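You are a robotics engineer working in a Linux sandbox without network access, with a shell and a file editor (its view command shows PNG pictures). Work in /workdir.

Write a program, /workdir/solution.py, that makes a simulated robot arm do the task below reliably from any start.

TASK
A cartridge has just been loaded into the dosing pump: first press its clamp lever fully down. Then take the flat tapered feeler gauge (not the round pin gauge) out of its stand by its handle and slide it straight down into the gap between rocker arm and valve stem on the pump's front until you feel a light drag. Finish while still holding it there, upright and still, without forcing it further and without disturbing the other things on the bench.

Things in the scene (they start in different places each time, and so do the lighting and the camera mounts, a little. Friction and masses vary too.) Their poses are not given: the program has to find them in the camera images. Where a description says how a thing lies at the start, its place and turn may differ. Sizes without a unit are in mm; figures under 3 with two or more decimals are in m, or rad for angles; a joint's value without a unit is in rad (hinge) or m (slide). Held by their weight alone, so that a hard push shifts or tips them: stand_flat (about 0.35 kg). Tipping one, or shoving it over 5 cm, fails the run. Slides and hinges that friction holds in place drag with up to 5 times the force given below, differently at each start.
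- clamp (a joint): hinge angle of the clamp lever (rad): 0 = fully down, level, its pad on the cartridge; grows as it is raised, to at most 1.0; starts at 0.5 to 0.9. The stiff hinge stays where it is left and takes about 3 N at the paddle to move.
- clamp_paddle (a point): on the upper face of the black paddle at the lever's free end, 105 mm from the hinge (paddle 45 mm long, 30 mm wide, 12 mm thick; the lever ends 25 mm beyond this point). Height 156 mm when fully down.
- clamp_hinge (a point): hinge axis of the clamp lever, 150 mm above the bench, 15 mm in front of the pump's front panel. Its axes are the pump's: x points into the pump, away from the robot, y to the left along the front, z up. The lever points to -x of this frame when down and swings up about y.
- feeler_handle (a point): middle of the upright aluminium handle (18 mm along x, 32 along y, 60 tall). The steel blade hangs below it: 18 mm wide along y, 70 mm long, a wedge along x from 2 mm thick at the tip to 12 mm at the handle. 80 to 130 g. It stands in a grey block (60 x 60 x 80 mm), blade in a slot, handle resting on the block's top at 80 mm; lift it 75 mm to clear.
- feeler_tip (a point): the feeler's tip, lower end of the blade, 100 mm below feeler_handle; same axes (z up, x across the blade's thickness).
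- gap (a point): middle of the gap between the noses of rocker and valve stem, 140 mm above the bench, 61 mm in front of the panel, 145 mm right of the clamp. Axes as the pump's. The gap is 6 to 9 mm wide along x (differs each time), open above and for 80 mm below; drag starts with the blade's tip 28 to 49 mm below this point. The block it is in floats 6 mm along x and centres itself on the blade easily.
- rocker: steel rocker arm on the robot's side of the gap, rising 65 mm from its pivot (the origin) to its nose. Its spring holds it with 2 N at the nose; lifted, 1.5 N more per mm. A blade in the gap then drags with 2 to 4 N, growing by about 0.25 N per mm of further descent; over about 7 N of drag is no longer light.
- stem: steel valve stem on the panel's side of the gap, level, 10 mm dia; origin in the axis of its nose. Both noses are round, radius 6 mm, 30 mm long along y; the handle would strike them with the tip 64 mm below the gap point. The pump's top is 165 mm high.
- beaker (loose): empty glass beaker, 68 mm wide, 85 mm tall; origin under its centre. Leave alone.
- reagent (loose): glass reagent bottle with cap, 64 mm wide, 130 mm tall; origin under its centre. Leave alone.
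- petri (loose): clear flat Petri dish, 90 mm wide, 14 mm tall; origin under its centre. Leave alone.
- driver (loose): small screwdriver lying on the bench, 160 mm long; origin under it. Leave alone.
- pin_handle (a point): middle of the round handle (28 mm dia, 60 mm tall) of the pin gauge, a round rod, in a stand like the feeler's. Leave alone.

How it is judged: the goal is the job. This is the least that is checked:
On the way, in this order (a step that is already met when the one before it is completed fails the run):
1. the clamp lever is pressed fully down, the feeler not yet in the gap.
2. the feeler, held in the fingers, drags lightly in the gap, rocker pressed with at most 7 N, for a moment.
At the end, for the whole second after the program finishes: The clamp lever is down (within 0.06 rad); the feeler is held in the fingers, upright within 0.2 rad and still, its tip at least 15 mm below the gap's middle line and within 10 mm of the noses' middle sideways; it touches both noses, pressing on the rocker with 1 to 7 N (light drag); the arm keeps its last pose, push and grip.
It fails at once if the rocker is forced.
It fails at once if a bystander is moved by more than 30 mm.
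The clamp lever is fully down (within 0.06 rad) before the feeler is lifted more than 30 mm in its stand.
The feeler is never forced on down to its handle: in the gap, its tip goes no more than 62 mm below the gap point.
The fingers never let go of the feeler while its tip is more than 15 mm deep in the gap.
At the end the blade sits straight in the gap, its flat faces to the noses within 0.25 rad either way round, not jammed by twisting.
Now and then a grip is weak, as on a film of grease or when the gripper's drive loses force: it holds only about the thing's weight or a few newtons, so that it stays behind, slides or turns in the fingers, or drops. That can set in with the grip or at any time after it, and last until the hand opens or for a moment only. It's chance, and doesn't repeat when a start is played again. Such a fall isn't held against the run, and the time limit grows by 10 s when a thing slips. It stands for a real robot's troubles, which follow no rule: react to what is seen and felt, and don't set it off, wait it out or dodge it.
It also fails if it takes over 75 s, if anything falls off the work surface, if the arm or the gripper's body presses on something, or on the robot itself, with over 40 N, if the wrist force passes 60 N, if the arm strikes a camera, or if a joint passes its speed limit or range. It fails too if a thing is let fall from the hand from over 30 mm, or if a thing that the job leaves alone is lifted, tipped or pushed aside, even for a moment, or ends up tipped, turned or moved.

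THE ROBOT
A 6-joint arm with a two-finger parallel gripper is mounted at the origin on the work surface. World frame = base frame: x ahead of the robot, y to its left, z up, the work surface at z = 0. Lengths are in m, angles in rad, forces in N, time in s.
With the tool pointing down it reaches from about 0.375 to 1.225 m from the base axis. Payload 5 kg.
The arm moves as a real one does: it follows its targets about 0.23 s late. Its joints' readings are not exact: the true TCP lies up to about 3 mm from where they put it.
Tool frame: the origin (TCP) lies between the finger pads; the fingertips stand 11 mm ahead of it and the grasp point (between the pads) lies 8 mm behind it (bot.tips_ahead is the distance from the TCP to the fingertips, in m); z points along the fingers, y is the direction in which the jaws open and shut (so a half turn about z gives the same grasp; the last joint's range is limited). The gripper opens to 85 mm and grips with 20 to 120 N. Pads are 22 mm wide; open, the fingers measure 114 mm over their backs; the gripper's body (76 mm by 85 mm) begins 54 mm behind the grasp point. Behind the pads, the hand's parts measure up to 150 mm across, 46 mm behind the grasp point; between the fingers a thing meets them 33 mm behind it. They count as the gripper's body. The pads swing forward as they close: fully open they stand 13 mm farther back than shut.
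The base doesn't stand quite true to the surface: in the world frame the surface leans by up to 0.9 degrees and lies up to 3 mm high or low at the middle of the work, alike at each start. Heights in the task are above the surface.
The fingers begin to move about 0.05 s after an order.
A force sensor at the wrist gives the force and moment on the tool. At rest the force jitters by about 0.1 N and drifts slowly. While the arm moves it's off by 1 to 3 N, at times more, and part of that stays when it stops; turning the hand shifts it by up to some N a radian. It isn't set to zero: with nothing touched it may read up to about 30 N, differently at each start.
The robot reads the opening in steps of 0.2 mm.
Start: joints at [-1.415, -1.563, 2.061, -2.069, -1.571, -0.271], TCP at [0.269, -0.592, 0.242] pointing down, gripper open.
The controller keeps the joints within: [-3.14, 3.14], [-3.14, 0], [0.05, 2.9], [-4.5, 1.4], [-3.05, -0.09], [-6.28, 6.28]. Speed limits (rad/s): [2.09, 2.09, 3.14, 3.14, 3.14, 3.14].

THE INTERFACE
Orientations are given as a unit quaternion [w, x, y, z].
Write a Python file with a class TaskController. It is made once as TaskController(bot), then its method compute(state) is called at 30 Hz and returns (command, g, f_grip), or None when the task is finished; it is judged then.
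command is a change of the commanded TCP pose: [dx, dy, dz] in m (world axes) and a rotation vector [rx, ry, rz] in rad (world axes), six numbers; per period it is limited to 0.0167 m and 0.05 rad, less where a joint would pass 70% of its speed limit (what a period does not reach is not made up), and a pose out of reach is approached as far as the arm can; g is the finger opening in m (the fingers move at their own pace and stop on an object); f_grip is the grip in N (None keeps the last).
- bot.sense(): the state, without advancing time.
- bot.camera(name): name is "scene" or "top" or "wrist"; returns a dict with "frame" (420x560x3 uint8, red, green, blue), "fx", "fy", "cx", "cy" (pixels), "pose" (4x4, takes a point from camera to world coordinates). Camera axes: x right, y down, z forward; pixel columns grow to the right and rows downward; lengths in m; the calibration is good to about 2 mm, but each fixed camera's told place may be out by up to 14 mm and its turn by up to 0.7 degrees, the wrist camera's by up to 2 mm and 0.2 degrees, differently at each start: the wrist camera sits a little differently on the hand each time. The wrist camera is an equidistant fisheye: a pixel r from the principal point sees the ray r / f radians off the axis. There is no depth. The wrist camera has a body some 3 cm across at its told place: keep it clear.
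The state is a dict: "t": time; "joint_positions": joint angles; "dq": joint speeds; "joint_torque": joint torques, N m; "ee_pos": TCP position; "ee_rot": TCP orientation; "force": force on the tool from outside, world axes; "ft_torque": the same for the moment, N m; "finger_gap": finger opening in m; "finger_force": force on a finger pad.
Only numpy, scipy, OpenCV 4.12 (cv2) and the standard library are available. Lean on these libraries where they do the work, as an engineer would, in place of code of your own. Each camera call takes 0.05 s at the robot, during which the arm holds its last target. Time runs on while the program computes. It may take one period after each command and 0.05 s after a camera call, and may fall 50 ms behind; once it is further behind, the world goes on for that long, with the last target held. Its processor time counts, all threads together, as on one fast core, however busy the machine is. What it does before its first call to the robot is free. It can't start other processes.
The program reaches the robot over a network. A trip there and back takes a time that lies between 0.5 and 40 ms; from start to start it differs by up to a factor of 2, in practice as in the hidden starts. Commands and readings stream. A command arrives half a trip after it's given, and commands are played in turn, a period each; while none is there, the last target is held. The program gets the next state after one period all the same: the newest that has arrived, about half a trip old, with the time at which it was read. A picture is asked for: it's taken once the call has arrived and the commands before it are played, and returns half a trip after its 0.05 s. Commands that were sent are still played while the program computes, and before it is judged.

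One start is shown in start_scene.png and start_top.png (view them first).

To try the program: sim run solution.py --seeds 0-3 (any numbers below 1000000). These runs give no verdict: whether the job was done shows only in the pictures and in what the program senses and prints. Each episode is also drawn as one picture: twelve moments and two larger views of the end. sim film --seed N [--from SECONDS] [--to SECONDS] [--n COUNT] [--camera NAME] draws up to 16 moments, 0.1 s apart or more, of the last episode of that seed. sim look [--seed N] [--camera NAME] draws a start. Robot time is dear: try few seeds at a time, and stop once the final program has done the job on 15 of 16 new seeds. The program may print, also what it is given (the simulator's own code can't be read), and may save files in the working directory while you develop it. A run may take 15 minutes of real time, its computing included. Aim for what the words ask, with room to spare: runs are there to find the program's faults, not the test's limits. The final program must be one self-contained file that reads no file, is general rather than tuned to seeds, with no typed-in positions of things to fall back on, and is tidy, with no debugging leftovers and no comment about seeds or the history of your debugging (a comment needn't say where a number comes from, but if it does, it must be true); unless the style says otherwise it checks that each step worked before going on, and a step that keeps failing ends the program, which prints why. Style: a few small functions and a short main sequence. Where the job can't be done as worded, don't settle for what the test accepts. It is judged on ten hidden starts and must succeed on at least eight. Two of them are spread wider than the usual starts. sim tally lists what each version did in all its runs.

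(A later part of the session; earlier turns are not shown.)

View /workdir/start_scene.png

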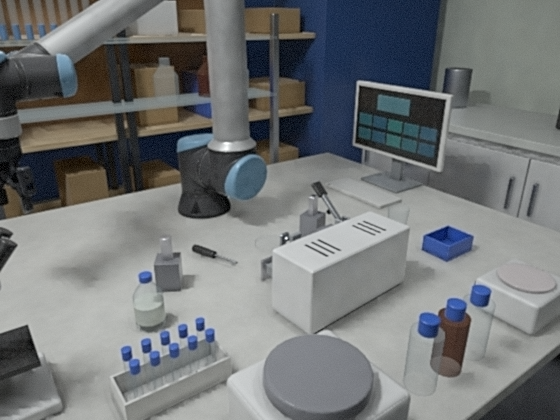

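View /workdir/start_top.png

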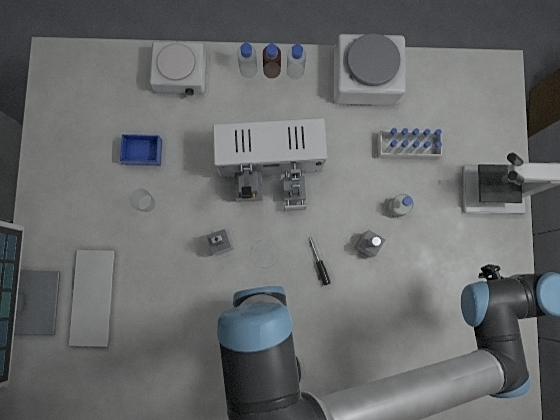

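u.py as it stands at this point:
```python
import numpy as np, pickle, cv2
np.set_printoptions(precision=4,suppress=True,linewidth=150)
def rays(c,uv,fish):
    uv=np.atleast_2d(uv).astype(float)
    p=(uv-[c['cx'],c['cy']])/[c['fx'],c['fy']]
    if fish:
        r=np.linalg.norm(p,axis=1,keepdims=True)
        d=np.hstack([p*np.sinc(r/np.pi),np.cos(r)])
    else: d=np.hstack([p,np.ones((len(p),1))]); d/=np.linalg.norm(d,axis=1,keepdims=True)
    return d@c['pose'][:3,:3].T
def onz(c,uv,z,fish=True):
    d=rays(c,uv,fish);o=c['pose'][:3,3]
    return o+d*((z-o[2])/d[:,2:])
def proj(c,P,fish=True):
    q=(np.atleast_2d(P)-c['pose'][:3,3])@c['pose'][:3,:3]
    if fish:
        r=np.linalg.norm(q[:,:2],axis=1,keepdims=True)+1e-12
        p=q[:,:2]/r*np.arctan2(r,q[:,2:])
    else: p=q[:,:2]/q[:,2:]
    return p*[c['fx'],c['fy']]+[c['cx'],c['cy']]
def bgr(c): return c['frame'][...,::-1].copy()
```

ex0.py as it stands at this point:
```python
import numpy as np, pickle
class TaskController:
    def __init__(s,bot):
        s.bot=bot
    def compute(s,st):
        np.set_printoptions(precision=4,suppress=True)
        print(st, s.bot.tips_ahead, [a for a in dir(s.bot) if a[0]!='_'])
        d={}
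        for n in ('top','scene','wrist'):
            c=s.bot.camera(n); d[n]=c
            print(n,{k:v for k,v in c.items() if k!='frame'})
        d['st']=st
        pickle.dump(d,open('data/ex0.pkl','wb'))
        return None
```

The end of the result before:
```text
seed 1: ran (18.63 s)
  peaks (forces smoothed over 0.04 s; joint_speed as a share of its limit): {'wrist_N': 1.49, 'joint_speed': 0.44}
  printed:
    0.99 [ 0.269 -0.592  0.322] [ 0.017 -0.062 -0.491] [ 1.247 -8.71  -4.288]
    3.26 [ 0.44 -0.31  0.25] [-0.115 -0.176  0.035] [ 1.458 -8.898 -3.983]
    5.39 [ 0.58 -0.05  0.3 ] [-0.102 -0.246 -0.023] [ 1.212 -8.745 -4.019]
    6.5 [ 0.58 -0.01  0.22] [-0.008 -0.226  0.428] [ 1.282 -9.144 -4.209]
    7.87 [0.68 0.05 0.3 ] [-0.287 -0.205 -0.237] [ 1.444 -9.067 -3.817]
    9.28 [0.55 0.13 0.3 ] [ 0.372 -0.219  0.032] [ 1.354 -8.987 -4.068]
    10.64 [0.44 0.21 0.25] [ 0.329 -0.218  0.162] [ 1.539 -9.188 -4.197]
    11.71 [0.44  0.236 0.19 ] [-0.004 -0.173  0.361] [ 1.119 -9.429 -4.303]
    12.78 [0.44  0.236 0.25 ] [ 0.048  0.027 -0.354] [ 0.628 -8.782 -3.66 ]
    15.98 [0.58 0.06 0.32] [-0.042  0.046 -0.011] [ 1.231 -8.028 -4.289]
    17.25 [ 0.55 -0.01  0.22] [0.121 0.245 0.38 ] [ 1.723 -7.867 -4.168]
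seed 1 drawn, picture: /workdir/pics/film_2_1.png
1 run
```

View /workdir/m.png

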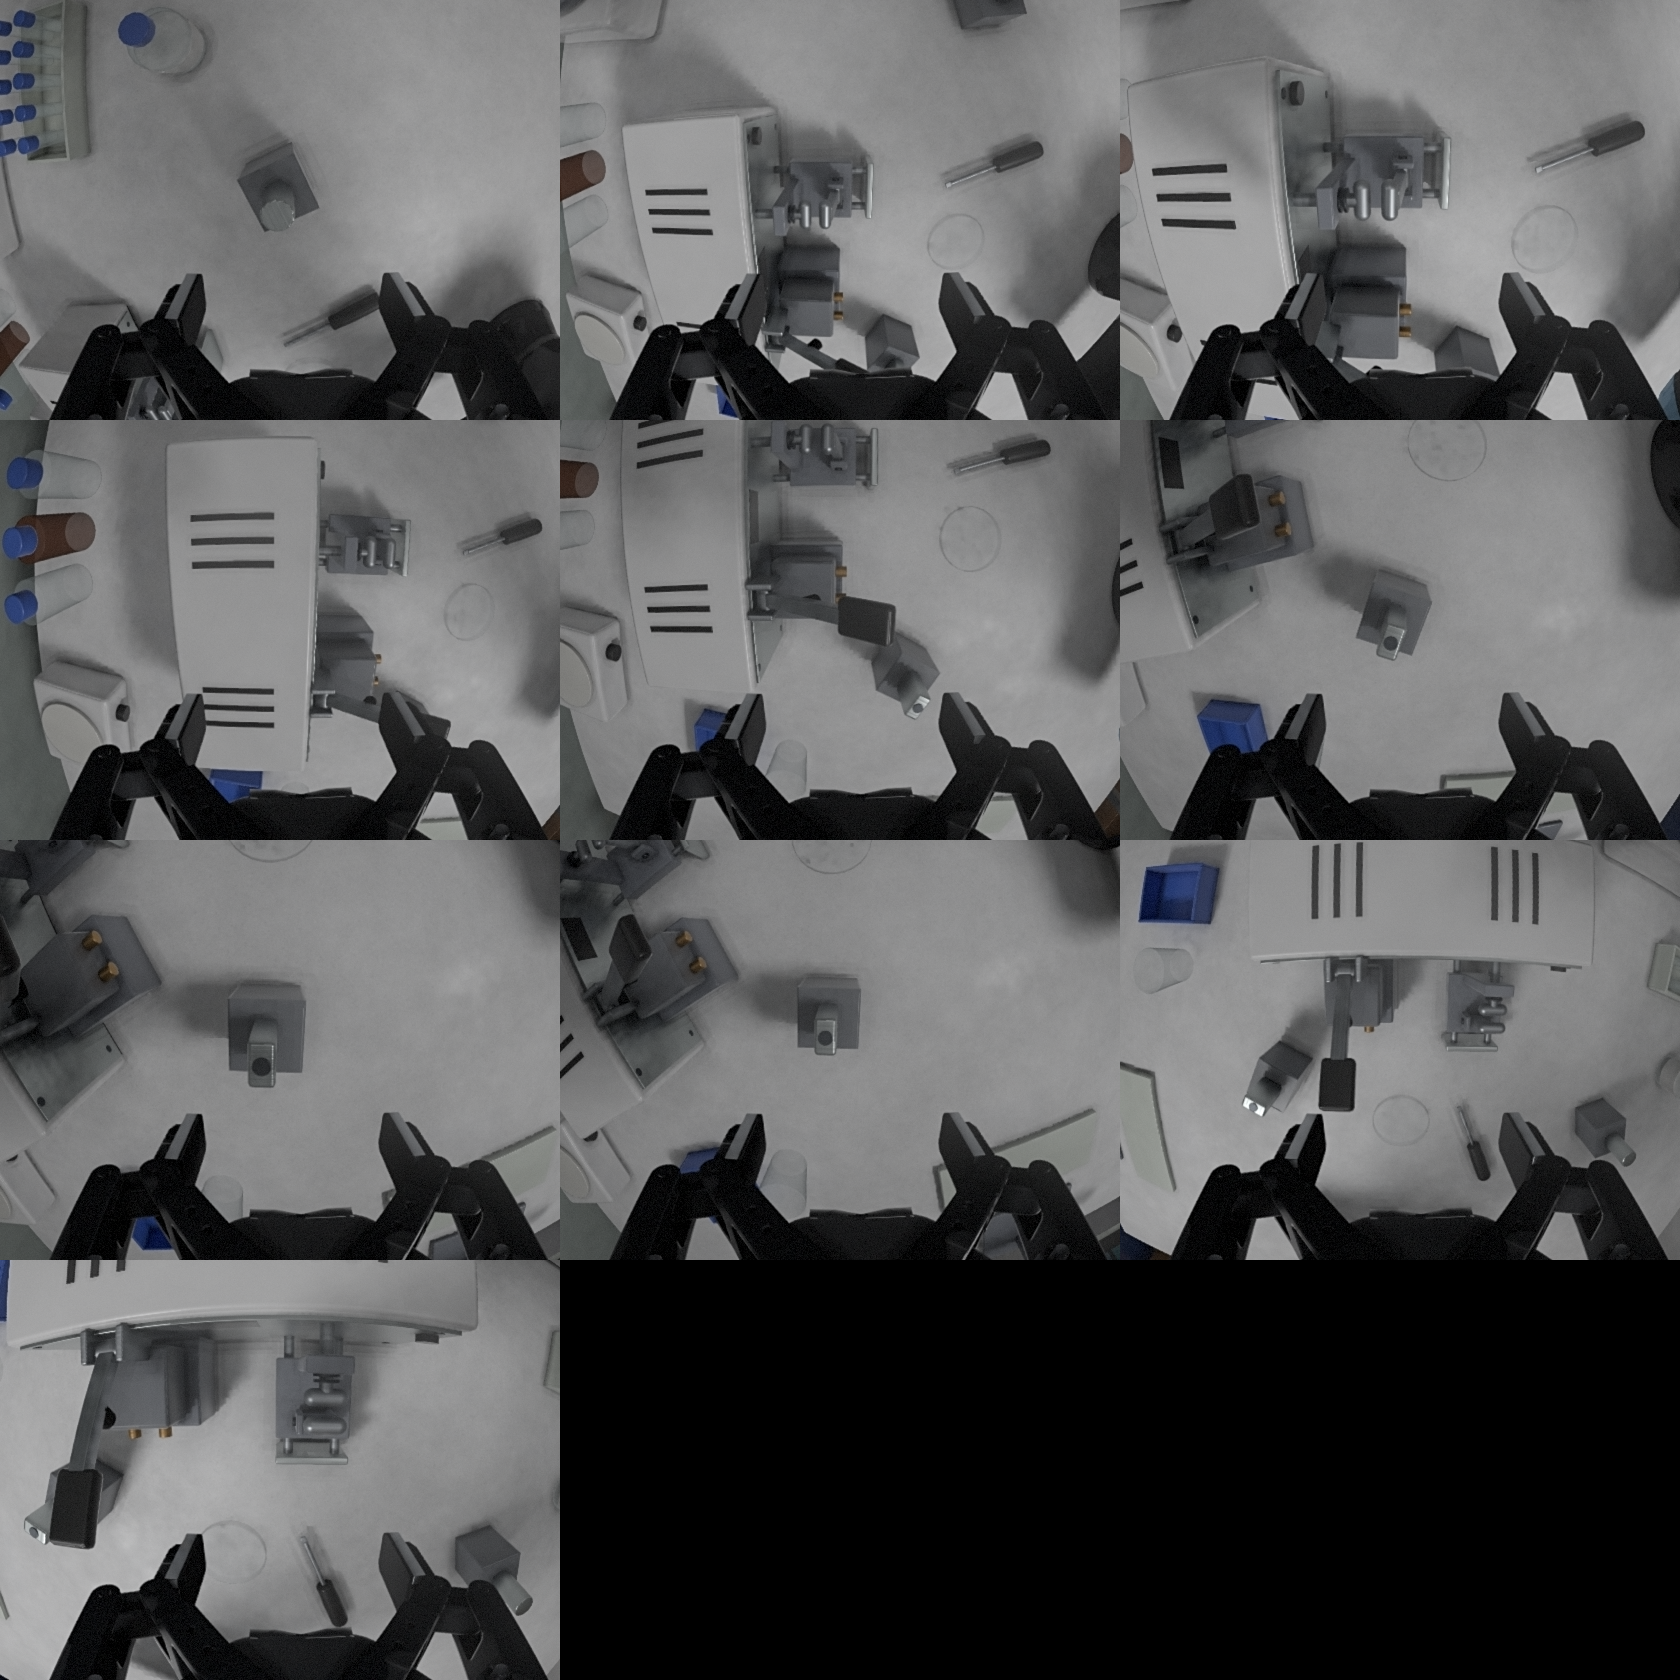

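```bash
cd /workdir; cat >> u.py <<'E'
def ortho(c,ctr,yaw,z,hx,hy,res,fish=True):
    # image right = -y of frame, image up = +x of frame
    xs=np.arange(hx,-hx-1e-9,-res);ys=np.arange(hy,-hy-1e-9,-res)
    X,Y=np.meshgrid(xs,ys,indexing='ij')
    P=np.stack([ctr[0]+X*np.cos(yaw)-Y*np.sin(yaw),ctr[1]+X*np.sin(yaw)+Y*np.cos(yaw),X*0+z],-1)
    m=proj(c,P.reshape(-1,3),fish).reshape(*X.shape,2).astype(np.float32)
    return cv2.remap(bgr(c),m[...,0],m[...,1],cv2.INTER_CUBIC)
def gain(I,g=1.6): return np.clip(I*g,0,255).astype(np.uint8)
E
python3 -c "
from u import *
P,L=pickle.load(open('data/ex1.pkl','rb'))
I=[ortho(P[i],(.58,-.01),.178,.14,.07,.07,.00025) for i in (1,2,3,4,9)]+[ortho(P[i],(.44,.236),-.3,.14,.07,.07,.00025) for i in (5,6,7)]+[ortho(P[0],(.44,-.284),0,.14,.07,.07,.00025)]
cv2.imwrite('m.png',gain(np.vstack([np.hstack(I[i:i+3]) for i in (0,3,6)])))
for i in (1,2,3,4,8):
    O=ortho(P[i],(.707,.087),.178,.165,.09,.18,.0005); g=cv2.cvtColor(O,cv2.COLOR_BGR2GRAY)
    n,l,s,c=cv2.connectedComponentsWithStats((g<90).astype(np.uint8))
    print(i)
    for k in range(1,n):
        if 100<s[k,3]<150 and s[k,2]<20: print('  ',90-c[k,1]*.5,180-c[k,0]*.5,s[k,2:4]*.5,s[k,4]*.25)
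"
```

View /workdir/m.png

View /workdir/pics/film_2_1.png

```text
1
   14.818922305764417 -82.15977443609023 [ 7.  68.5] 399.0
   15.325224071702948 -102.0553777208707 [ 6.5 69. ] 390.5
   14.541156462585036 -121.77585034013606 [ 6.  68.5] 367.5
2
   13.801791044776124 -81.96865671641791 [ 7.  69.5] 418.75
   13.266935985083904 -101.70229956494717 [ 6.5 69. ] 402.25
   13.629947229551448 -121.3905013192612 [ 6. 69.] 379.0
3
   15.688550093341632 37.66925948973241 [ 7.  68.5] 401.75
   15.375 -80.73851706036743 [ 6. 69.] 381.0
   15.46311200536553 -100.51643192488262 [ 6. 69.] 372.75
   15.566824966078698 -120.44606512890095 [ 5.5 69. ] 368.5
4
   14.643038617886177 -80.6178861788618 [ 8. 71.] 492.0
   14.899007444168731 -100.39602977667494 [ 8. 71.] 503.75
   14.425482174167158 77.53565166569258 [ 6.5 69.5] 427.75
   14.412162162162161 57.87592137592138 [ 6.5 69. ] 407.0
   14.258338783518639 38.209614126880325 [ 6. 69.] 382.25
8
   11.821766561514195 79.7813880126183 [ 7.  68.5] 396.25
   11.943383805134957 60.05760368663594 [ 6.5 68.5] 379.75
   11.43979238754325 40.38131487889274 [ 6.  68.5] 361.25
   11.480386416861833 -78.38407494145201 [ 6.5 69. ] 427.0
   11.310000000000002 -98.2126470588235 [ 7. 69.] 425.0
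   11.550450450450455 -118.11981981981984 [ 6.5 69. ] 416.25
```

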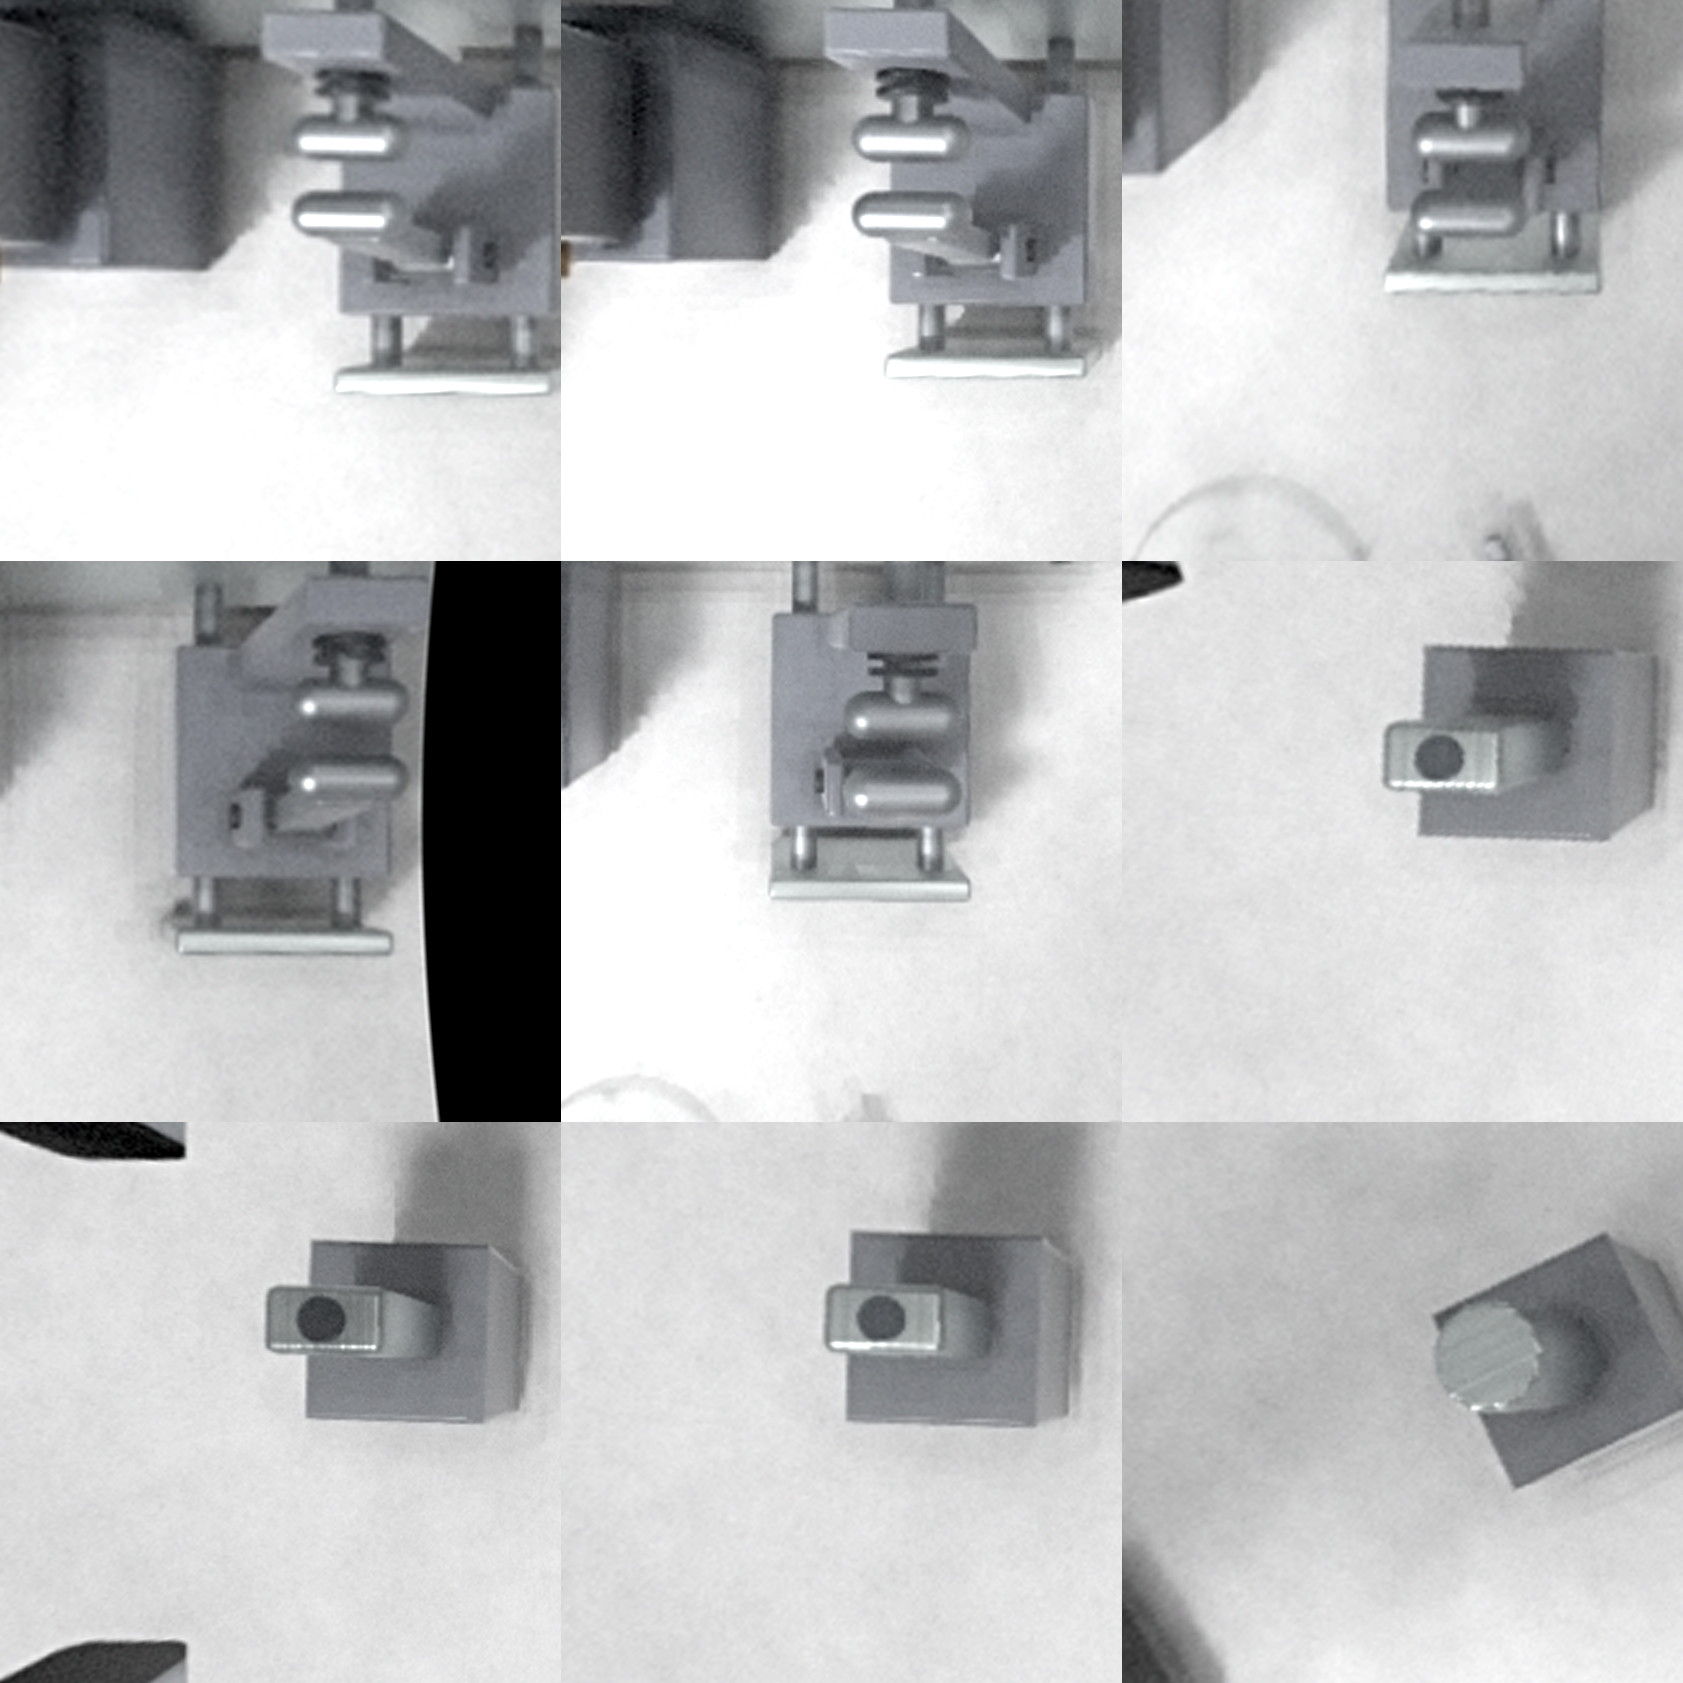

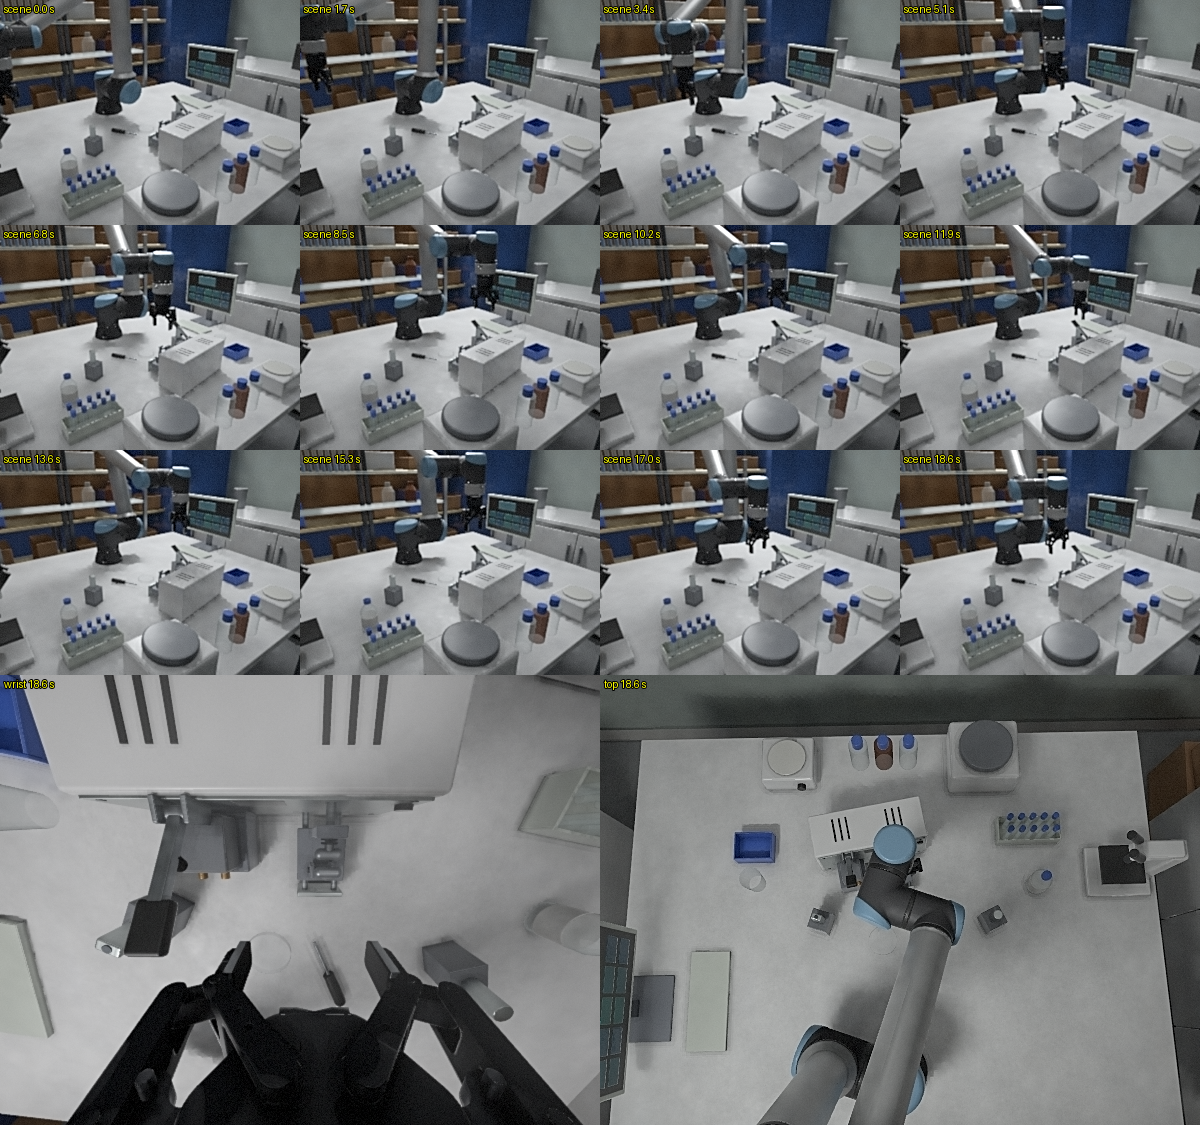

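```bash
cd /workdir; cat > vis.py <<'E'
"""Press the pump's clamp lever down, then gauge the rocker gap with the flat feeler."""
from collections import deque

import cv2
import numpy as np
from scipy.ndimage import map_coordinates
from scipy.optimize import least_squares
from scipy.spatial.transform import Rotation

cv2.setNumThreads(1)

# Pump frame: origin on the bench below the middle of the six vent slots in the pump's top.
PUMP_TOP = 0.165
VENTS_Y = (-0.10, -0.08, -0.06, 0.06, 0.08, 0.10)
VENT_SIZE = (0.070, 0.006)
HINGE = np.array([-0.085, 0.075, 0.150])
GAP = np.array([-0.131, -0.070, 0.140])
NOSE_RADIUS = 0.006

# Feeler frame: origin in the dark dot on top of the handle, z from the tip to the handle.
HANDLE = (0.018, 0.032, 0.060)
DOT_RADIUS = 0.006
LENGTH = 0.130
DOT_HEIGHT = 0.140          # above the bench, with the feeler in its stand
STAND_WIDTH, STAND_TOP = 0.060, 0.080

UP = np.array([0.0, 0.0, 1.0])


class Failure(Exception):
    """A step did not work; the message says why."""


# ---------------------------------------------------------------- geometry

def pose(position=(0, 0, 0), rotvec=(0, 0, 0)):
    matrix = np.eye(4)
    matrix[:3, :3] = cv2.Rodrigues(np.array(rotvec, float))[0]
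    matrix[:3, 3] = position
    return matrix


def upright(x, y, z, yaw):
    return pose((x, y, z), (0, 0, yaw))


def apply(frame, points):
    return np.asarray(points) @ frame[:3, :3].T + frame[:3, 3]


def yaw_of(frame):
    return np.arctan2(frame[1, 0], frame[0, 0])


# ---------------------------------------------------------------- vision tools

class View:
    """A picture with its camera model."""

    def __init__(self, shot, fisheye):
        self.rgb = shot["frame"]
        self.grey = cv2.cvtColor(self.rgb, cv2.COLOR_RGB2GRAY).astype(np.float32)
        self.pose = np.array(shot["pose"])
        self.focal = np.array([shot["fx"], shot["fy"]])
        self.centre = np.array([shot["cx"], shot["cy"]])
        self.fisheye = fisheye

    def project(self, points):
        local = (points - self.pose[:3, 3]) @ self.pose[:3, :3]
        side, depth = local[..., :2], local[..., 2:]
        if not self.fisheye:
            return side / depth * self.focal + self.centre
        radius = np.linalg.norm(side, axis=-1, keepdims=True) + 1e-12
        return side / radius * np.arctan2(radius, depth) * self.focal + self.centre

    def plan(self, frame, half, step, image=None):
        """The picture rectified onto a frame's xy plane (rows: x, columns: y), and its points."""
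        ticks = np.arange(-round(half / step), round(half / step) + 1) * step
        x, y = np.meshgrid(ticks, ticks, indexing="ij")
        points = apply(frame, np.stack([x, y, 0 * x], -1))
        pixels = self.project(points).astype(np.float32)
        image = self.grey if image is None else image
        return cv2.remap(image, pixels, None, cv2.INTER_LINEAR, borderMode=cv2.BORDER_REPLICATE), points


def grid(half, step, yaw=0.0):
    """Object coordinates of the cells of a square template for an object turned by yaw."""
    ticks = np.arange(-round(half / step), round(half / step) + 1, dtype=np.float32) * step
    x, y = np.meshgrid(ticks, ticks, indexing="ij")
    return x * np.cos(yaw) + y * np.sin(yaw), y * np.cos(yaw) - x * np.sin(yaw)


def correlate(image, template):
    """Normalised correlation with the template centred on each pixel; -1 along the border."""
    score = cv2.matchTemplate(image, template.astype(np.float32), cv2.TM_CCOEFF_NORMED)
    return np.pad(score, len(template) // 2, constant_values=-1)


def peak(score):
    return np.unravel_index(np.argmax(score), score.shape)


def segment(start, end, normal, count):
    """Model edge: rows of a point and the direction across the edge."""
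    share = (np.arange(count)[:, None] + 0.5) / count
    return np.hstack([np.add(start, share * np.subtract(end, start)), np.tile(normal, (count, 1))])


def rectangle(centre, size, count, rounding=0.0):
    a, b = size[0] / 2, size[1] / 2
    c, d = a - rounding, b - rounding
    sides = [segment((s * a, -d, 0), (s * a, d, 0), (s, 0, 0), count[1]) for s in (-1, 1)]
    sides += [segment((-c, s * b, 0), (c, s * b, 0), (0, s, 0), count[0]) for s in (-1, 1)]
    return np.vstack(sides) + np.r_[centre, 0, 0, 0]


def circle(centre, radius, count):
    angle = np.arange(count) * 2 * np.pi / count
    normal = np.column_stack([np.cos(angle), np.sin(angle), 0 * angle])
    return np.hstack([centre + radius * normal, normal])


def placed(frame, edges):
    return np.hstack([apply(frame, edges[:, :3]), edges[:, 3:] @ frame[:3, :3].T])


def edge_profiles(view, edges, reach):
    """Pixels and image normals of model edges, and the brightness slope along each normal."""
    pixels = view.project(edges[:, :3])
    normals = view.project(edges[:, :3] + 1e-4 * edges[:, 3:]) - pixels
    normals /= np.linalg.norm(normals, axis=1, keepdims=True)
    offsets = np.arange(-reach - 0.75, reach + 0.8, 0.25)
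    along = normals[:, ::-1] * (1, -1)
    samples = (pixels[:, None, None] + offsets[:, None, None] * normals[:, None, None]
               + np.array([-1, 0, 1])[:, None] * along[:, None, None])
    values = map_coordinates(view.grey, [samples[..., 1], samples[..., 0]], order=1, mode="nearest")
    values = np.log(values.mean(2) + 10)
    return pixels, normals, offsets[3:-3], values[:, 6:] - values[:, :-6]


def fit_edges(views, model, guess, spread, dark_inside=False, reaches=(4, 2.5, 1.5)):
    """Fit the parameters of an edge model to pictures; also gives the share of edges found."""
    guess = params = np.array(guess, float)
    for reach in reaches:
        found = []
        for view in views:
            pixels, normals, offsets, slope = edge_profiles(view, model(params), reach)
            slope = np.where(np.reshape(dark_inside, (-1, 1)), slope, np.abs(slope))
            target = pixels + offsets[slope.argmax(1), None] * normals
            found.append((view, target, normals, np.clip(slope.max(1) / 0.12, 0, 1)))

        def misses(trial):
            points = model(trial)[:, :3]
            return np.concatenate([((v.project(points) - t) * n).sum(1) for v, t, n, _ in found])

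        weight = np.concatenate([f[3] for f in found])
        params = least_squares(lambda p: np.r_[weight * misses(p), 0.5 * (p - guess) / spread], params,
                               x_scale=spread, loss="soft_l1", f_scale=0.4, max_nfev=8).x
    return params, np.mean((np.abs(misses(params)) < 0.9) & (weight > 0.4))


# ---------------------------------------------------------------- finding things

VENT_EDGES = np.vstack([rectangle((0, y, PUMP_TOP), VENT_SIZE, (8, 1)) for y in VENTS_Y])


def spot_pump(view, around, half, yaws):
    """Rough pump frame from the pattern of its vent slots."""
    step = 0.002
    image, points = view.plan(pose((*around, PUMP_TOP)), half, step)
    slots = cv2.morphologyEx(np.log(image + 10), cv2.MORPH_BLACKHAT, np.ones((7, 7)))
    slots = cv2.GaussianBlur(slots, (0, 0), 1)
    best = (0.0,)
    for yaw in yaws:
        x, y = grid(0.112, step, yaw)
        template = sum(np.exp(-0.5 * ((y - v) / 0.003) ** 2) for v in VENTS_Y) * (np.abs(x) < VENT_SIZE[0] / 2)
        score = correlate(slots, template)
        best = max(best, (score.max(), *points[peak(score)][:2], 0.0, yaw))
    if best[0] < 0.35:
        raise Failure("the pump's vent slots are not to be seen")
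    return upright(*best[1:])


def measure_pump(view, rough):
    rough = spot_pump(view, rough[:2, 3], 0.17, yaw_of(rough) + np.arange(-0.06, 0.07, 0.02))
    params, found = fit_edges([view], lambda p: placed(upright(*p), VENT_EDGES), [*rough[:3, 3], yaw_of(rough)],
                              [0.01, 0.01, 0.01, 0.05], dark_inside=True)
    if found < 0.6:
        raise Failure("the pump's vent slots do not fit the wrist picture")
    return upright(*params)


def spot_stands(view, pump):
    """Places of stand-like grey blocks in the top picture, the likeliest to hold the feeler first."""
    step = 0.003
    area = pose((0.55, 0, STAND_TOP))
    rgb, points = view.plan(area, 0.62, step, view.rgb)
    image = np.log(rgb.max(2).astype(np.float32) + 10)
    radius = np.hypot(*grid(0.066, step))
    block, ring = (radius > 0.016) & (radius < 0.030), (radius > 0.052) & (radius < 0.066)
    depth = cv2.morphologyEx(cv2.medianBlur(image, 3), cv2.MORPH_BLACKHAT, np.ones((37, 37)))
    dark = np.clip(depth / 0.35, 0, 1)
    score = cv2.filter2D(dark, -1, block / block.sum() - ring / ring.sum())
    colour = cv2.blur(np.ptp(rgb, axis=2).astype(np.float32), (15, 15))
    local = apply(np.linalg.inv(pump), points)
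    on_pump = (local[..., 0] > -0.21) & (np.abs(local[..., 1]) < 0.13) | (local[..., 0] > -0.09) & (np.abs(local[..., 1]) < 0.2)
    reach = np.hypot(points[..., 0], points[..., 1])
    score[on_pump | (colour > 25) | (reach < 0.33) | (reach > 0.85) | (local[..., 0] > 0.1)] = 0
    stands = []
    while len(stands) < 4 and score.max() > 0.35:
        place = points[peak(score)]
        stands.append((score.max(), spot_dot(view, place[:2], 0.03, 0.0015)[0], place[:2]))
        score[np.linalg.norm(points - place, axis=2) < 0.07] = 0
    return stands


def spot_dot(view, around, half, step):
    """Score and place of the best match for the dark dot on top of the feeler's handle."""
    image, points = view.plan(pose((*around, DOT_HEIGHT)), half, step)
    image = np.log(image + 10)
    x, y = grid(0.0085, step)
    inside = np.hypot(x, y) < 0.0045
    inner = cv2.filter2D(image, -1, inside / inside.sum())
    angles = np.arange(8) * np.pi / 4
    rim = [np.hypot(x - 0.0078 * np.cos(a), y - 0.0078 * np.sin(a)) < 0.0016 for a in angles]
    score = np.sort([cv2.filter2D(image, -1, r / r.sum()) for r in rim], axis=0)[:3].mean(0) - inner
    return score.max(), points[peak(score)]
E
cat > t1.py <<'E'
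from vis import *
import pickle,time
np.set_printoptions(precision=4,suppress=True,linewidth=150)
d=pickle.load(open('data/ex0.pkl','rb'))['top']
out=[]
for f in [f'pics/look_{i}.png' for i in range(1,9)]+['start_top.png']:
    d['frame']=cv2.imread(f)[...,::-1].copy(); v=View(d,False)
    t=time.process_time()
    p=spot_pump(v,(.72,0),.4,np.arange(-.7,.71,.05)); S=spot_stands(v,p)
    print(f,p[:2,3],round(yaw_of(p),2),round(time.process_time()-t,2),[(round(float(a),2),round(float(b),2),v.project(np.r_[c,.08]).round()) for a,b,c in S])
P,L=pickle.load(open('data/ex1.pkl','rb'))
for i in (3,4,8):
    try:
        p=measure_pump(View(P[i],True),upright(.71,.08,0,.17)); print(p[:3,3],yaw_of(p),apply(p,GAP))
    except Failure as e: print(e)
for i,a in ((0,(.44,-.284)),(5,(.44,.236)),(6,(.44,.236)),(7,(.44,.236))): print(spot_dot(View(P[i],True),a,.05,.0007))
E
python3 t1.py
```

```text
pics/look_1.png [0.706 0.088] 0.2 0.18 [(0.74, 0.48, array([205., 238.])), (0.66, 0.17, array([366., 239.])), (0.61, 0.12, array([489., 327.])), (0.52, 0.01, array([456., 366.]))]
pics/look_2.png [ 0.626 -0.112] -0.2 0.16 [(0.69, 0.18, array([220., 247.])), (0.69, 0.06, array([389., 252.])), (0.67, 0.49, array([199., 237.])), (0.63, 0.08, array([490., 337.]))]
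pics/look_3.png [0.772 0.046] 0.0 0.14 [(0.71, 0.79, array([345., 237.])), (0.69, 0.11, array([203., 267.])), (0.66, 0.03, array([424., 216.])), (0.65, 0.04, array([327., 138.]))]
pics/look_4.png [0.664 0.1  ] -0.2 0.14 [(0.74, 0.66, array([203., 245.])), (0.65, 0.1, array([360., 245.])), (0.6, 0.15, array([489., 338.])), (0.56, 0.02, array([424., 382.]))]
pics/look_5.png [0.716 0.156] -0.1 0.15 [(0.73, 0.07, array([208., 245.])), (0.66, 0.13, array([378., 248.])), (0.61, 0.64, array([185., 249.])), (0.58, 0.36, array([489., 327.]))]
pics/look_6.png [0.65  0.082] -0.1 0.15 [(0.75, 0.41, array([330., 229.])), (0.68, 0.1, array([189., 240.])), (0.59, 0.13, array([307., 260.])), (0.57, 0.14, array([491., 344.]))]
pics/look_7.png [0.734 0.03 ] -0.15 0.16 [(0.74, 0.03, array([419., 223.])), (0.69, 0.89, array([357., 250.])), (0.68, 0.08, array([188., 261.])), (0.66, 0.43, array([286., 217.]))]
pics/look_8.png [0.712 0.146] 0.05 0.16 [(0.62, 0.95, array([387., 219.])), (0.6, 0.08, array([467., 306.])), (0.58, 0.06, array([190., 250.])), (0.56, 0.72, array([486., 288.]))]
start_top.png [0.722 0.024] 0.05 0.17 [(0.82, 0.11, array([360., 246.])), (0.8, 0.25, array([389., 208.])), (0.73, 0.71, array([217., 241.])), (0.56, 0.36, array([468., 300.]))]
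[ 0.7268  0.0699 -0.0037] 0.16984074630368648 [ 0.6095 -0.0212  0.1363]
[ 0.7263  0.0688 -0.0029] 0.17249308942139505 [ 0.6093 -0.0226  0.1371]
[ 0.7218  0.07   -0.0031] 0.17316464643205112 [ 0.6048 -0.0215  0.1369]
(np.float32(0.13104248), array([ 0.4617, -0.2959,  0.14  ]))
(np.float32(0.38908148), array([0.4568, 0.2213, 0.14  ]))
(np.float32(0.54220843), array([0.4575, 0.2192, 0.14  ]))
(np.float32(0.40604877), array([0.4568, 0.2206, 0.14  ]))
```

```bash
cd /workdir; python3 -c "
import cv2,numpy as np
out=[]
for f in [f'pics/look_{i}.png' for i in range(1,9)]+['start_top.png']:
    I=cv2.imread(f)[150:330,140:480].astype(np.float32); B=cv2.GaussianBlur(I,(0,0),2.5)
    t=np.log(B[...,0]+5)-np.log((B[...,1]+B[...,2])/2+5); t-=np.median(t)
    out.append(cv2.resize(np.vstack([I*1.3,np.dstack([t*1500+60]*3)]),None,fx=1.6,fy=1.6))
cv2.imwrite('m.png',np.vstack([np.hstack(out[i:i+3]) for i in (0,3,6)]))"
```

View /workdir/m.png

```text
[ WARN:0@0.160] global loadsave.cpp:1063 imwrite_ Unsupported depth image for selected encoder is fallbacked to CV_8U.
```

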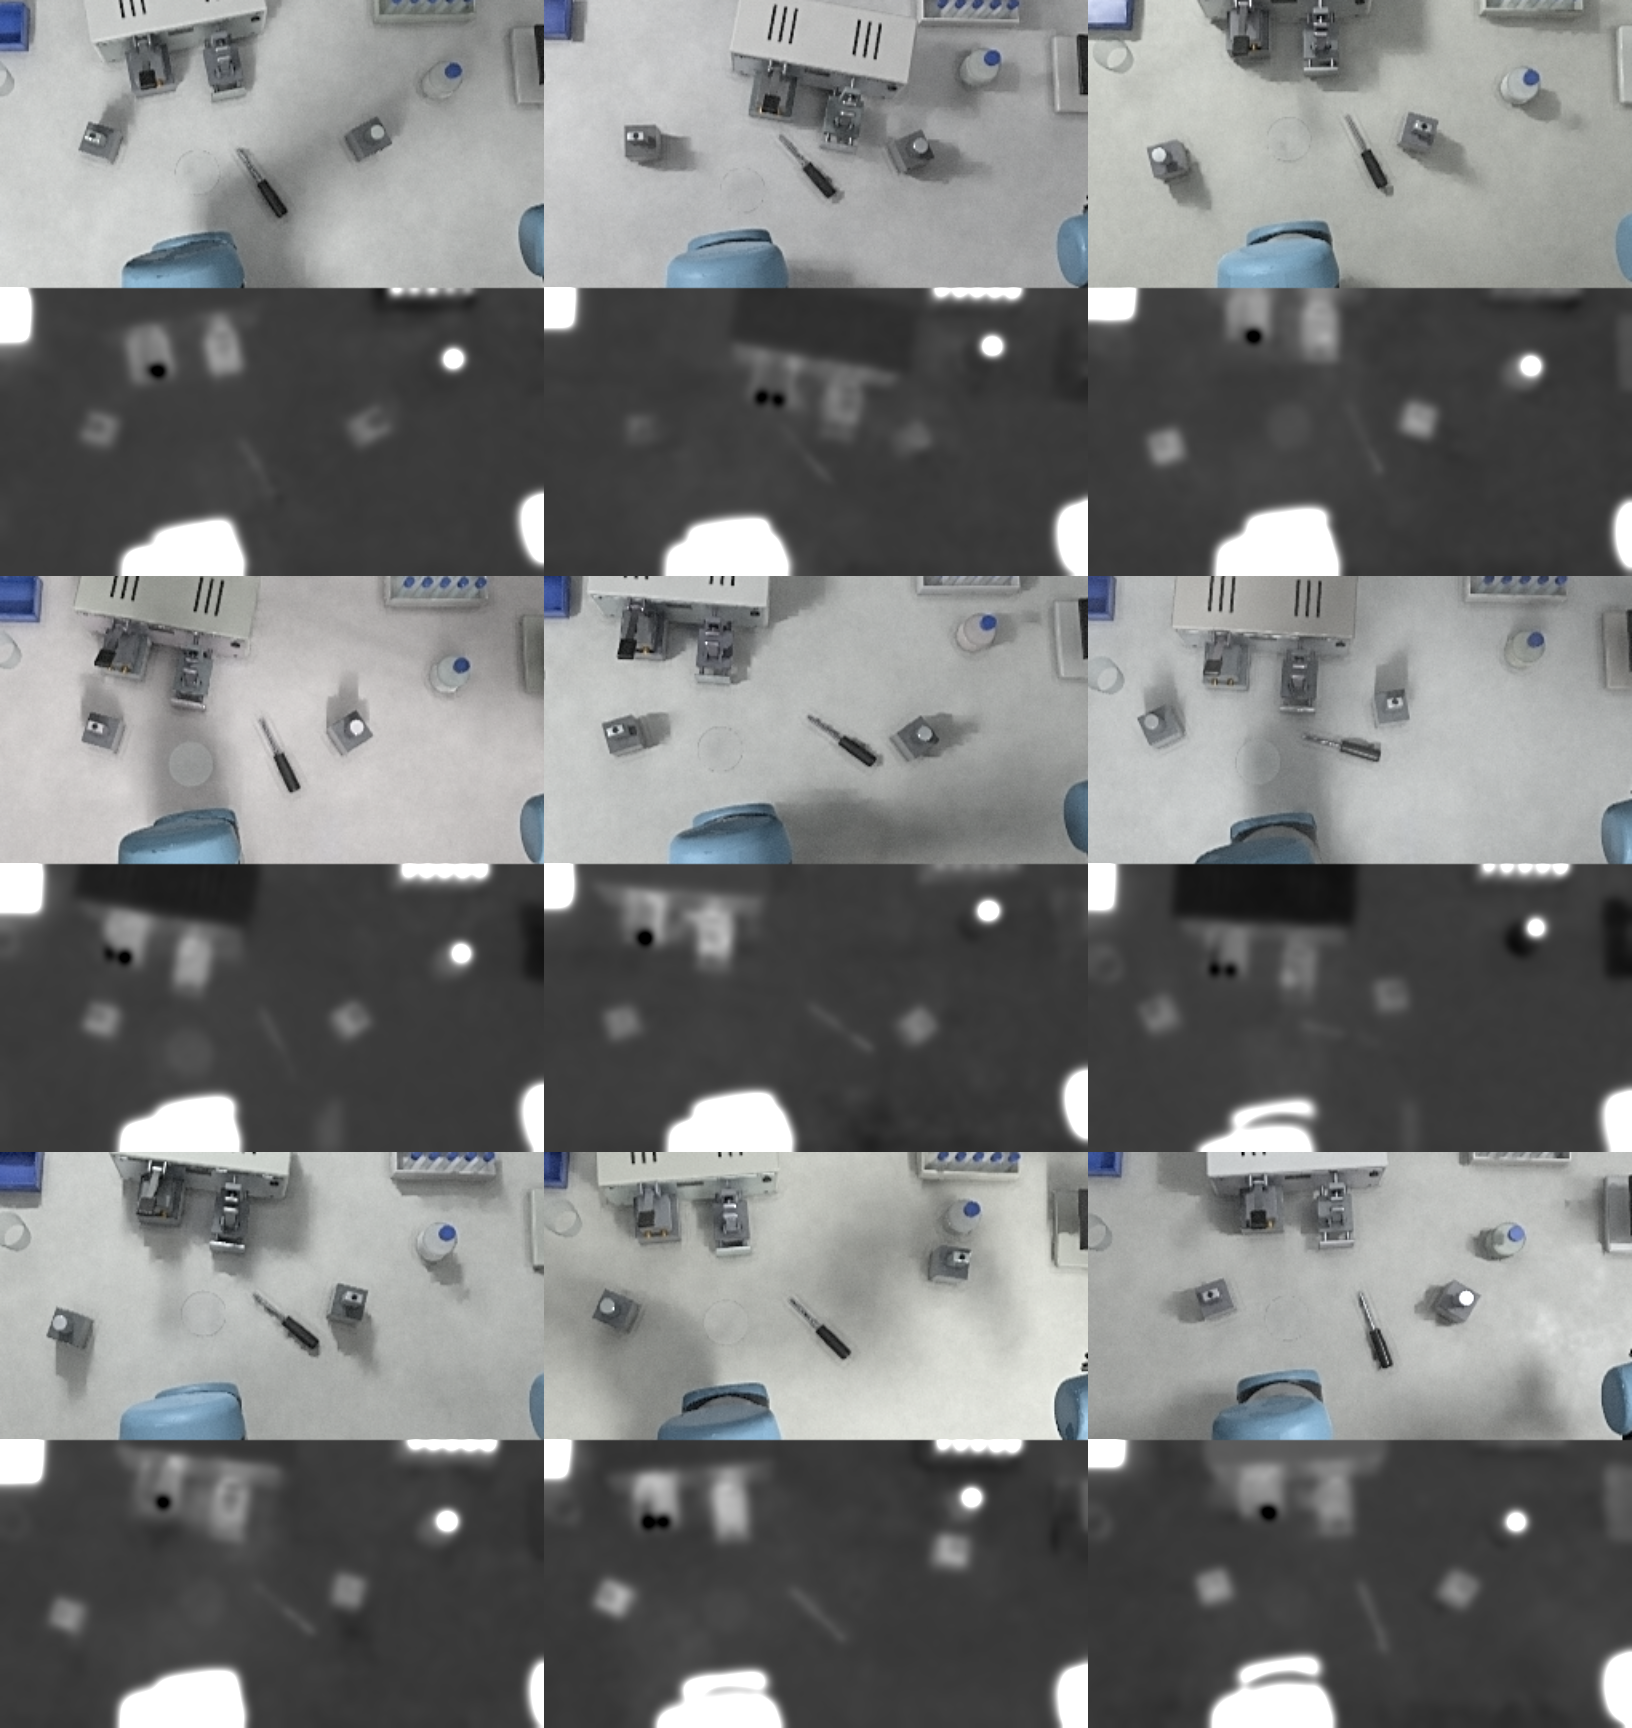

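```bash
cd /workdir; python3 - <<'E'
s=open('vis.py').read()
s=s[:s.index('def spot_stands')]
s+='''def disc_mean(image, step, centre, inner, outer):
    """Mean of the image over a ring placed relative to each pixel."""
    x, y = grid(np.hypot(*centre) + outer, step)
    radius = np.hypot(x - centre[0], y - centre[1])
    mask = (radius >= inner) & (radius <= outer)
    return cv2.filter2D(image, -1, mask / mask.sum())


def dot_contrast(image, step):
    """How much darker each spot the size of the handle's dot is than the darkest parts of its rim."""
    image = np.log(image + 10)
    rim = [disc_mean(image, step, spot[:2], 0, 0.0016) for spot in circle(np.zeros(3), 0.0078, 8)]
    return np.sort(rim, axis=0)[:3].mean(0) - disc_mean(image, step, (0, 0), 0, 0.0045)


def spot_stands(view, pump, hand):
    """Places in the top picture with a dotted handle over a dark block, likeliest first."""
    step, half, middle = 0.002, 0.55, (pump[0, 3] - 0.2, 0.0)
    image, points = view.plan(pose((*middle, STAND_TOP)), half, step)
    image = np.log(image + 10)
    dark = np.clip(cv2.morphologyEx(cv2.medianBlur(image, 5), cv2.MORPH_BLACKHAT, np.ones((55, 55))) / 0.35, 0, 1)
    block = disc_mean(dark, step, (0, 0), 0.018, 0.030) - disc_mean(dark, step, (0, 0), 0.052, 0.066)
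    dot = dot_contrast(view.plan(pose((*middle, DOT_HEIGHT)), half, step)[0], step)
    score = np.clip(block, 0, 1) * (0.1 + np.clip(dot, 0, 0.5))
    x, y, _ = np.moveaxis(apply(np.linalg.inv(pump), points), 2, 0)
    on_pump = (x > -0.22) & (np.abs(y) < 0.12) | (x > -0.09) & (np.abs(y) < 0.19) | (x > 0.05)
    reach = np.hypot(points[..., 0], points[..., 1])
    by_arm = (points[..., 0] < 0.22) | (np.linalg.norm(points[..., :2] - hand[:2], axis=2) < 0.15)
    score[on_pump | by_arm | (reach < 0.3) | (reach > 0.9)] = 0
    places = []
    while len(places) < 4 and score.max() > 0.03:
        places.append(points[peak(score)][:2])
        score[np.linalg.norm(points[..., :2] - places[-1], axis=2) < 0.07] = 0
    return places


DOT_EDGES = circle(np.zeros(3), DOT_RADIUS, 20)
CAP_EDGES = rectangle((0, 0, 0), HANDLE[:2], (5, 9), rounding=0.003)
STAND_EDGES = rectangle((0, 0, STAND_TOP - DOT_HEIGHT), (STAND_WIDTH, STAND_WIDTH), (12, 12))


def edge_strength(view, edges, reach=1):
    return np.clip(np.abs(edge_profiles(view, edges, reach)[3]).max(1), 0, 0.2).mean()


def measure_feeler(views, around, height):
    """Frame of the feeler standing in its block near a place; None if it is not there."""
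    step = 0.0008
    image, points = views[0].plan(pose((*around, height)), 0.055, step)
    contrast = dot_contrast(image, step)
    edges = np.vstack([DOT_EDGES, CAP_EDGES, STAND_EDGES])
    for _ in range(3):
        if contrast.max() < 0.12:
            break
        dot = points[peak(contrast)]
        contrast[np.linalg.norm(points - dot, axis=2) < 0.012] = 0
        yaw = max(np.arange(-np.pi / 2, np.pi / 2, 0.04),
                  key=lambda a: edge_strength(views[0], placed(upright(*dot, a), edges), 1.5))
        model = lambda p: np.vstack([placed(upright(*p[:4]), edges[:-len(STAND_EDGES)]),
                                     placed(upright(*(p[:4] + np.r_[p[4:6], 0, p[6]])), STAND_EDGES)])
        params, found = fit_edges(views, model, [*dot, yaw, 0, 0, 0], [0.004, 0.004, 0.004, 0.1, 5e-4, 5e-4, 0.005],
                                  dark_inside=np.arange(len(edges)) < len(DOT_EDGES))
        print("feeler", params, found)
        if found > 0.6:
            return upright(*params[:4])
    return None
'''
open('vis.py','w').write(s)
E
cat > t1.py <<'E'
from vis import *
import pickle,time
np.set_printoptions(precision=4,suppress=True,linewidth=150)
d=pickle.load(open('data/ex0.pkl','rb'))['top']
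out=[]
for f in [f'pics/look_{i}.png' for i in range(1,9)]+['start_top.png']:
    d['frame']=cv2.imread(f)[...,::-1].copy(); v=View(d,False)
    t=time.process_time()
    p=spot_pump(v,(.72,0),.4,np.arange(-.7,.71,.05)); S=spot_stands(v,p,np.array([.27,-.59]))
    print(f,p[:2,3],round(yaw_of(p),2),round(time.process_time()-t,2),[v.project(np.r_[c,.14]).round() for c in S])
P,L=pickle.load(open('data/ex1.pkl','rb'))
for i,a in (([0],(.44,-.284)),([5],(.44,.236)),([6],(.44,.236)),([7],(.44,.236)),([5,6],(.44,.236))):
    t=time.process_time();print(i);measure_feeler([View(P[k],True) for k in i],a,.137);print(time.process_time()-t)
E
python3 t1.py
```

```text
pics/look_1.png [0.706 0.088] 0.2 0.21 [array([198., 234.]), array([317., 281.]), array([432., 135.]), array([368., 236.])]
pics/look_2.png [ 0.626 -0.112] -0.2 0.18 [array([197., 234.]), array([151., 147.]), array([120., 146.]), array([311., 264.])]
pics/look_3.png [0.772 0.046] 0.0 0.17 [array([350., 229.]), array([161., 141.]), array([132., 141.]), array([190., 247.])]
pics/look_4.png [0.664 0.1  ] -0.2 0.17 [array([199., 244.]), array([359., 238.]), array([315., 271.]), array([129., 150.])]
pics/look_5.png [0.716 0.156] -0.1 0.18 [array([184., 246.]), array([118., 149.]), array([384., 252.]), array([378., 141.])]
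pics/look_6.png [0.65  0.082] -0.1 0.17 [array([331., 228.]), array([119., 149.]), array([186., 238.]), array([311., 263.])]
pics/look_7.png [0.734 0.03 ] -0.15 0.17 [array([361., 240.]), array([130., 146.]), array([183., 264.]), array([399., 141.])]
pics/look_8.png [0.712 0.146] 0.05 0.17 [array([400., 215.]), array([431., 142.]), array([186., 247.]), array([321., 271.])]
start_top.png [0.722 0.024] 0.05 0.18 [array([215., 239.]), array([436., 133.]), array([403., 133.]), array([403., 202.])]
[0]
feeler [ 0.4613 -0.2885  0.1153 -0.1033  0.0023  0.0009 -0.0003] 0.20833333333333334
0.06271285500000001
[5]
feeler [ 0.4575  0.2227  0.1353 -0.328  -0.0011 -0.001  -0.0006] 0.6354166666666666
0.055557641000000046
[6]
feeler [ 0.4572  0.2214  0.1366 -0.328  -0.0008 -0.0011 -0.0011] 0.7708333333333334
0.05700131200000014
[7]
feeler [ 0.4577  0.2215  0.1353 -0.3291 -0.001  -0.001  -0.0003] 0.7395833333333334
0.056537402000000014
[5, 6]
feeler [ 0.4575  0.2218  0.1366 -0.3245 -0.001  -0.0011 -0.0027] 0.7083333333333334
0.06072285300000013
```

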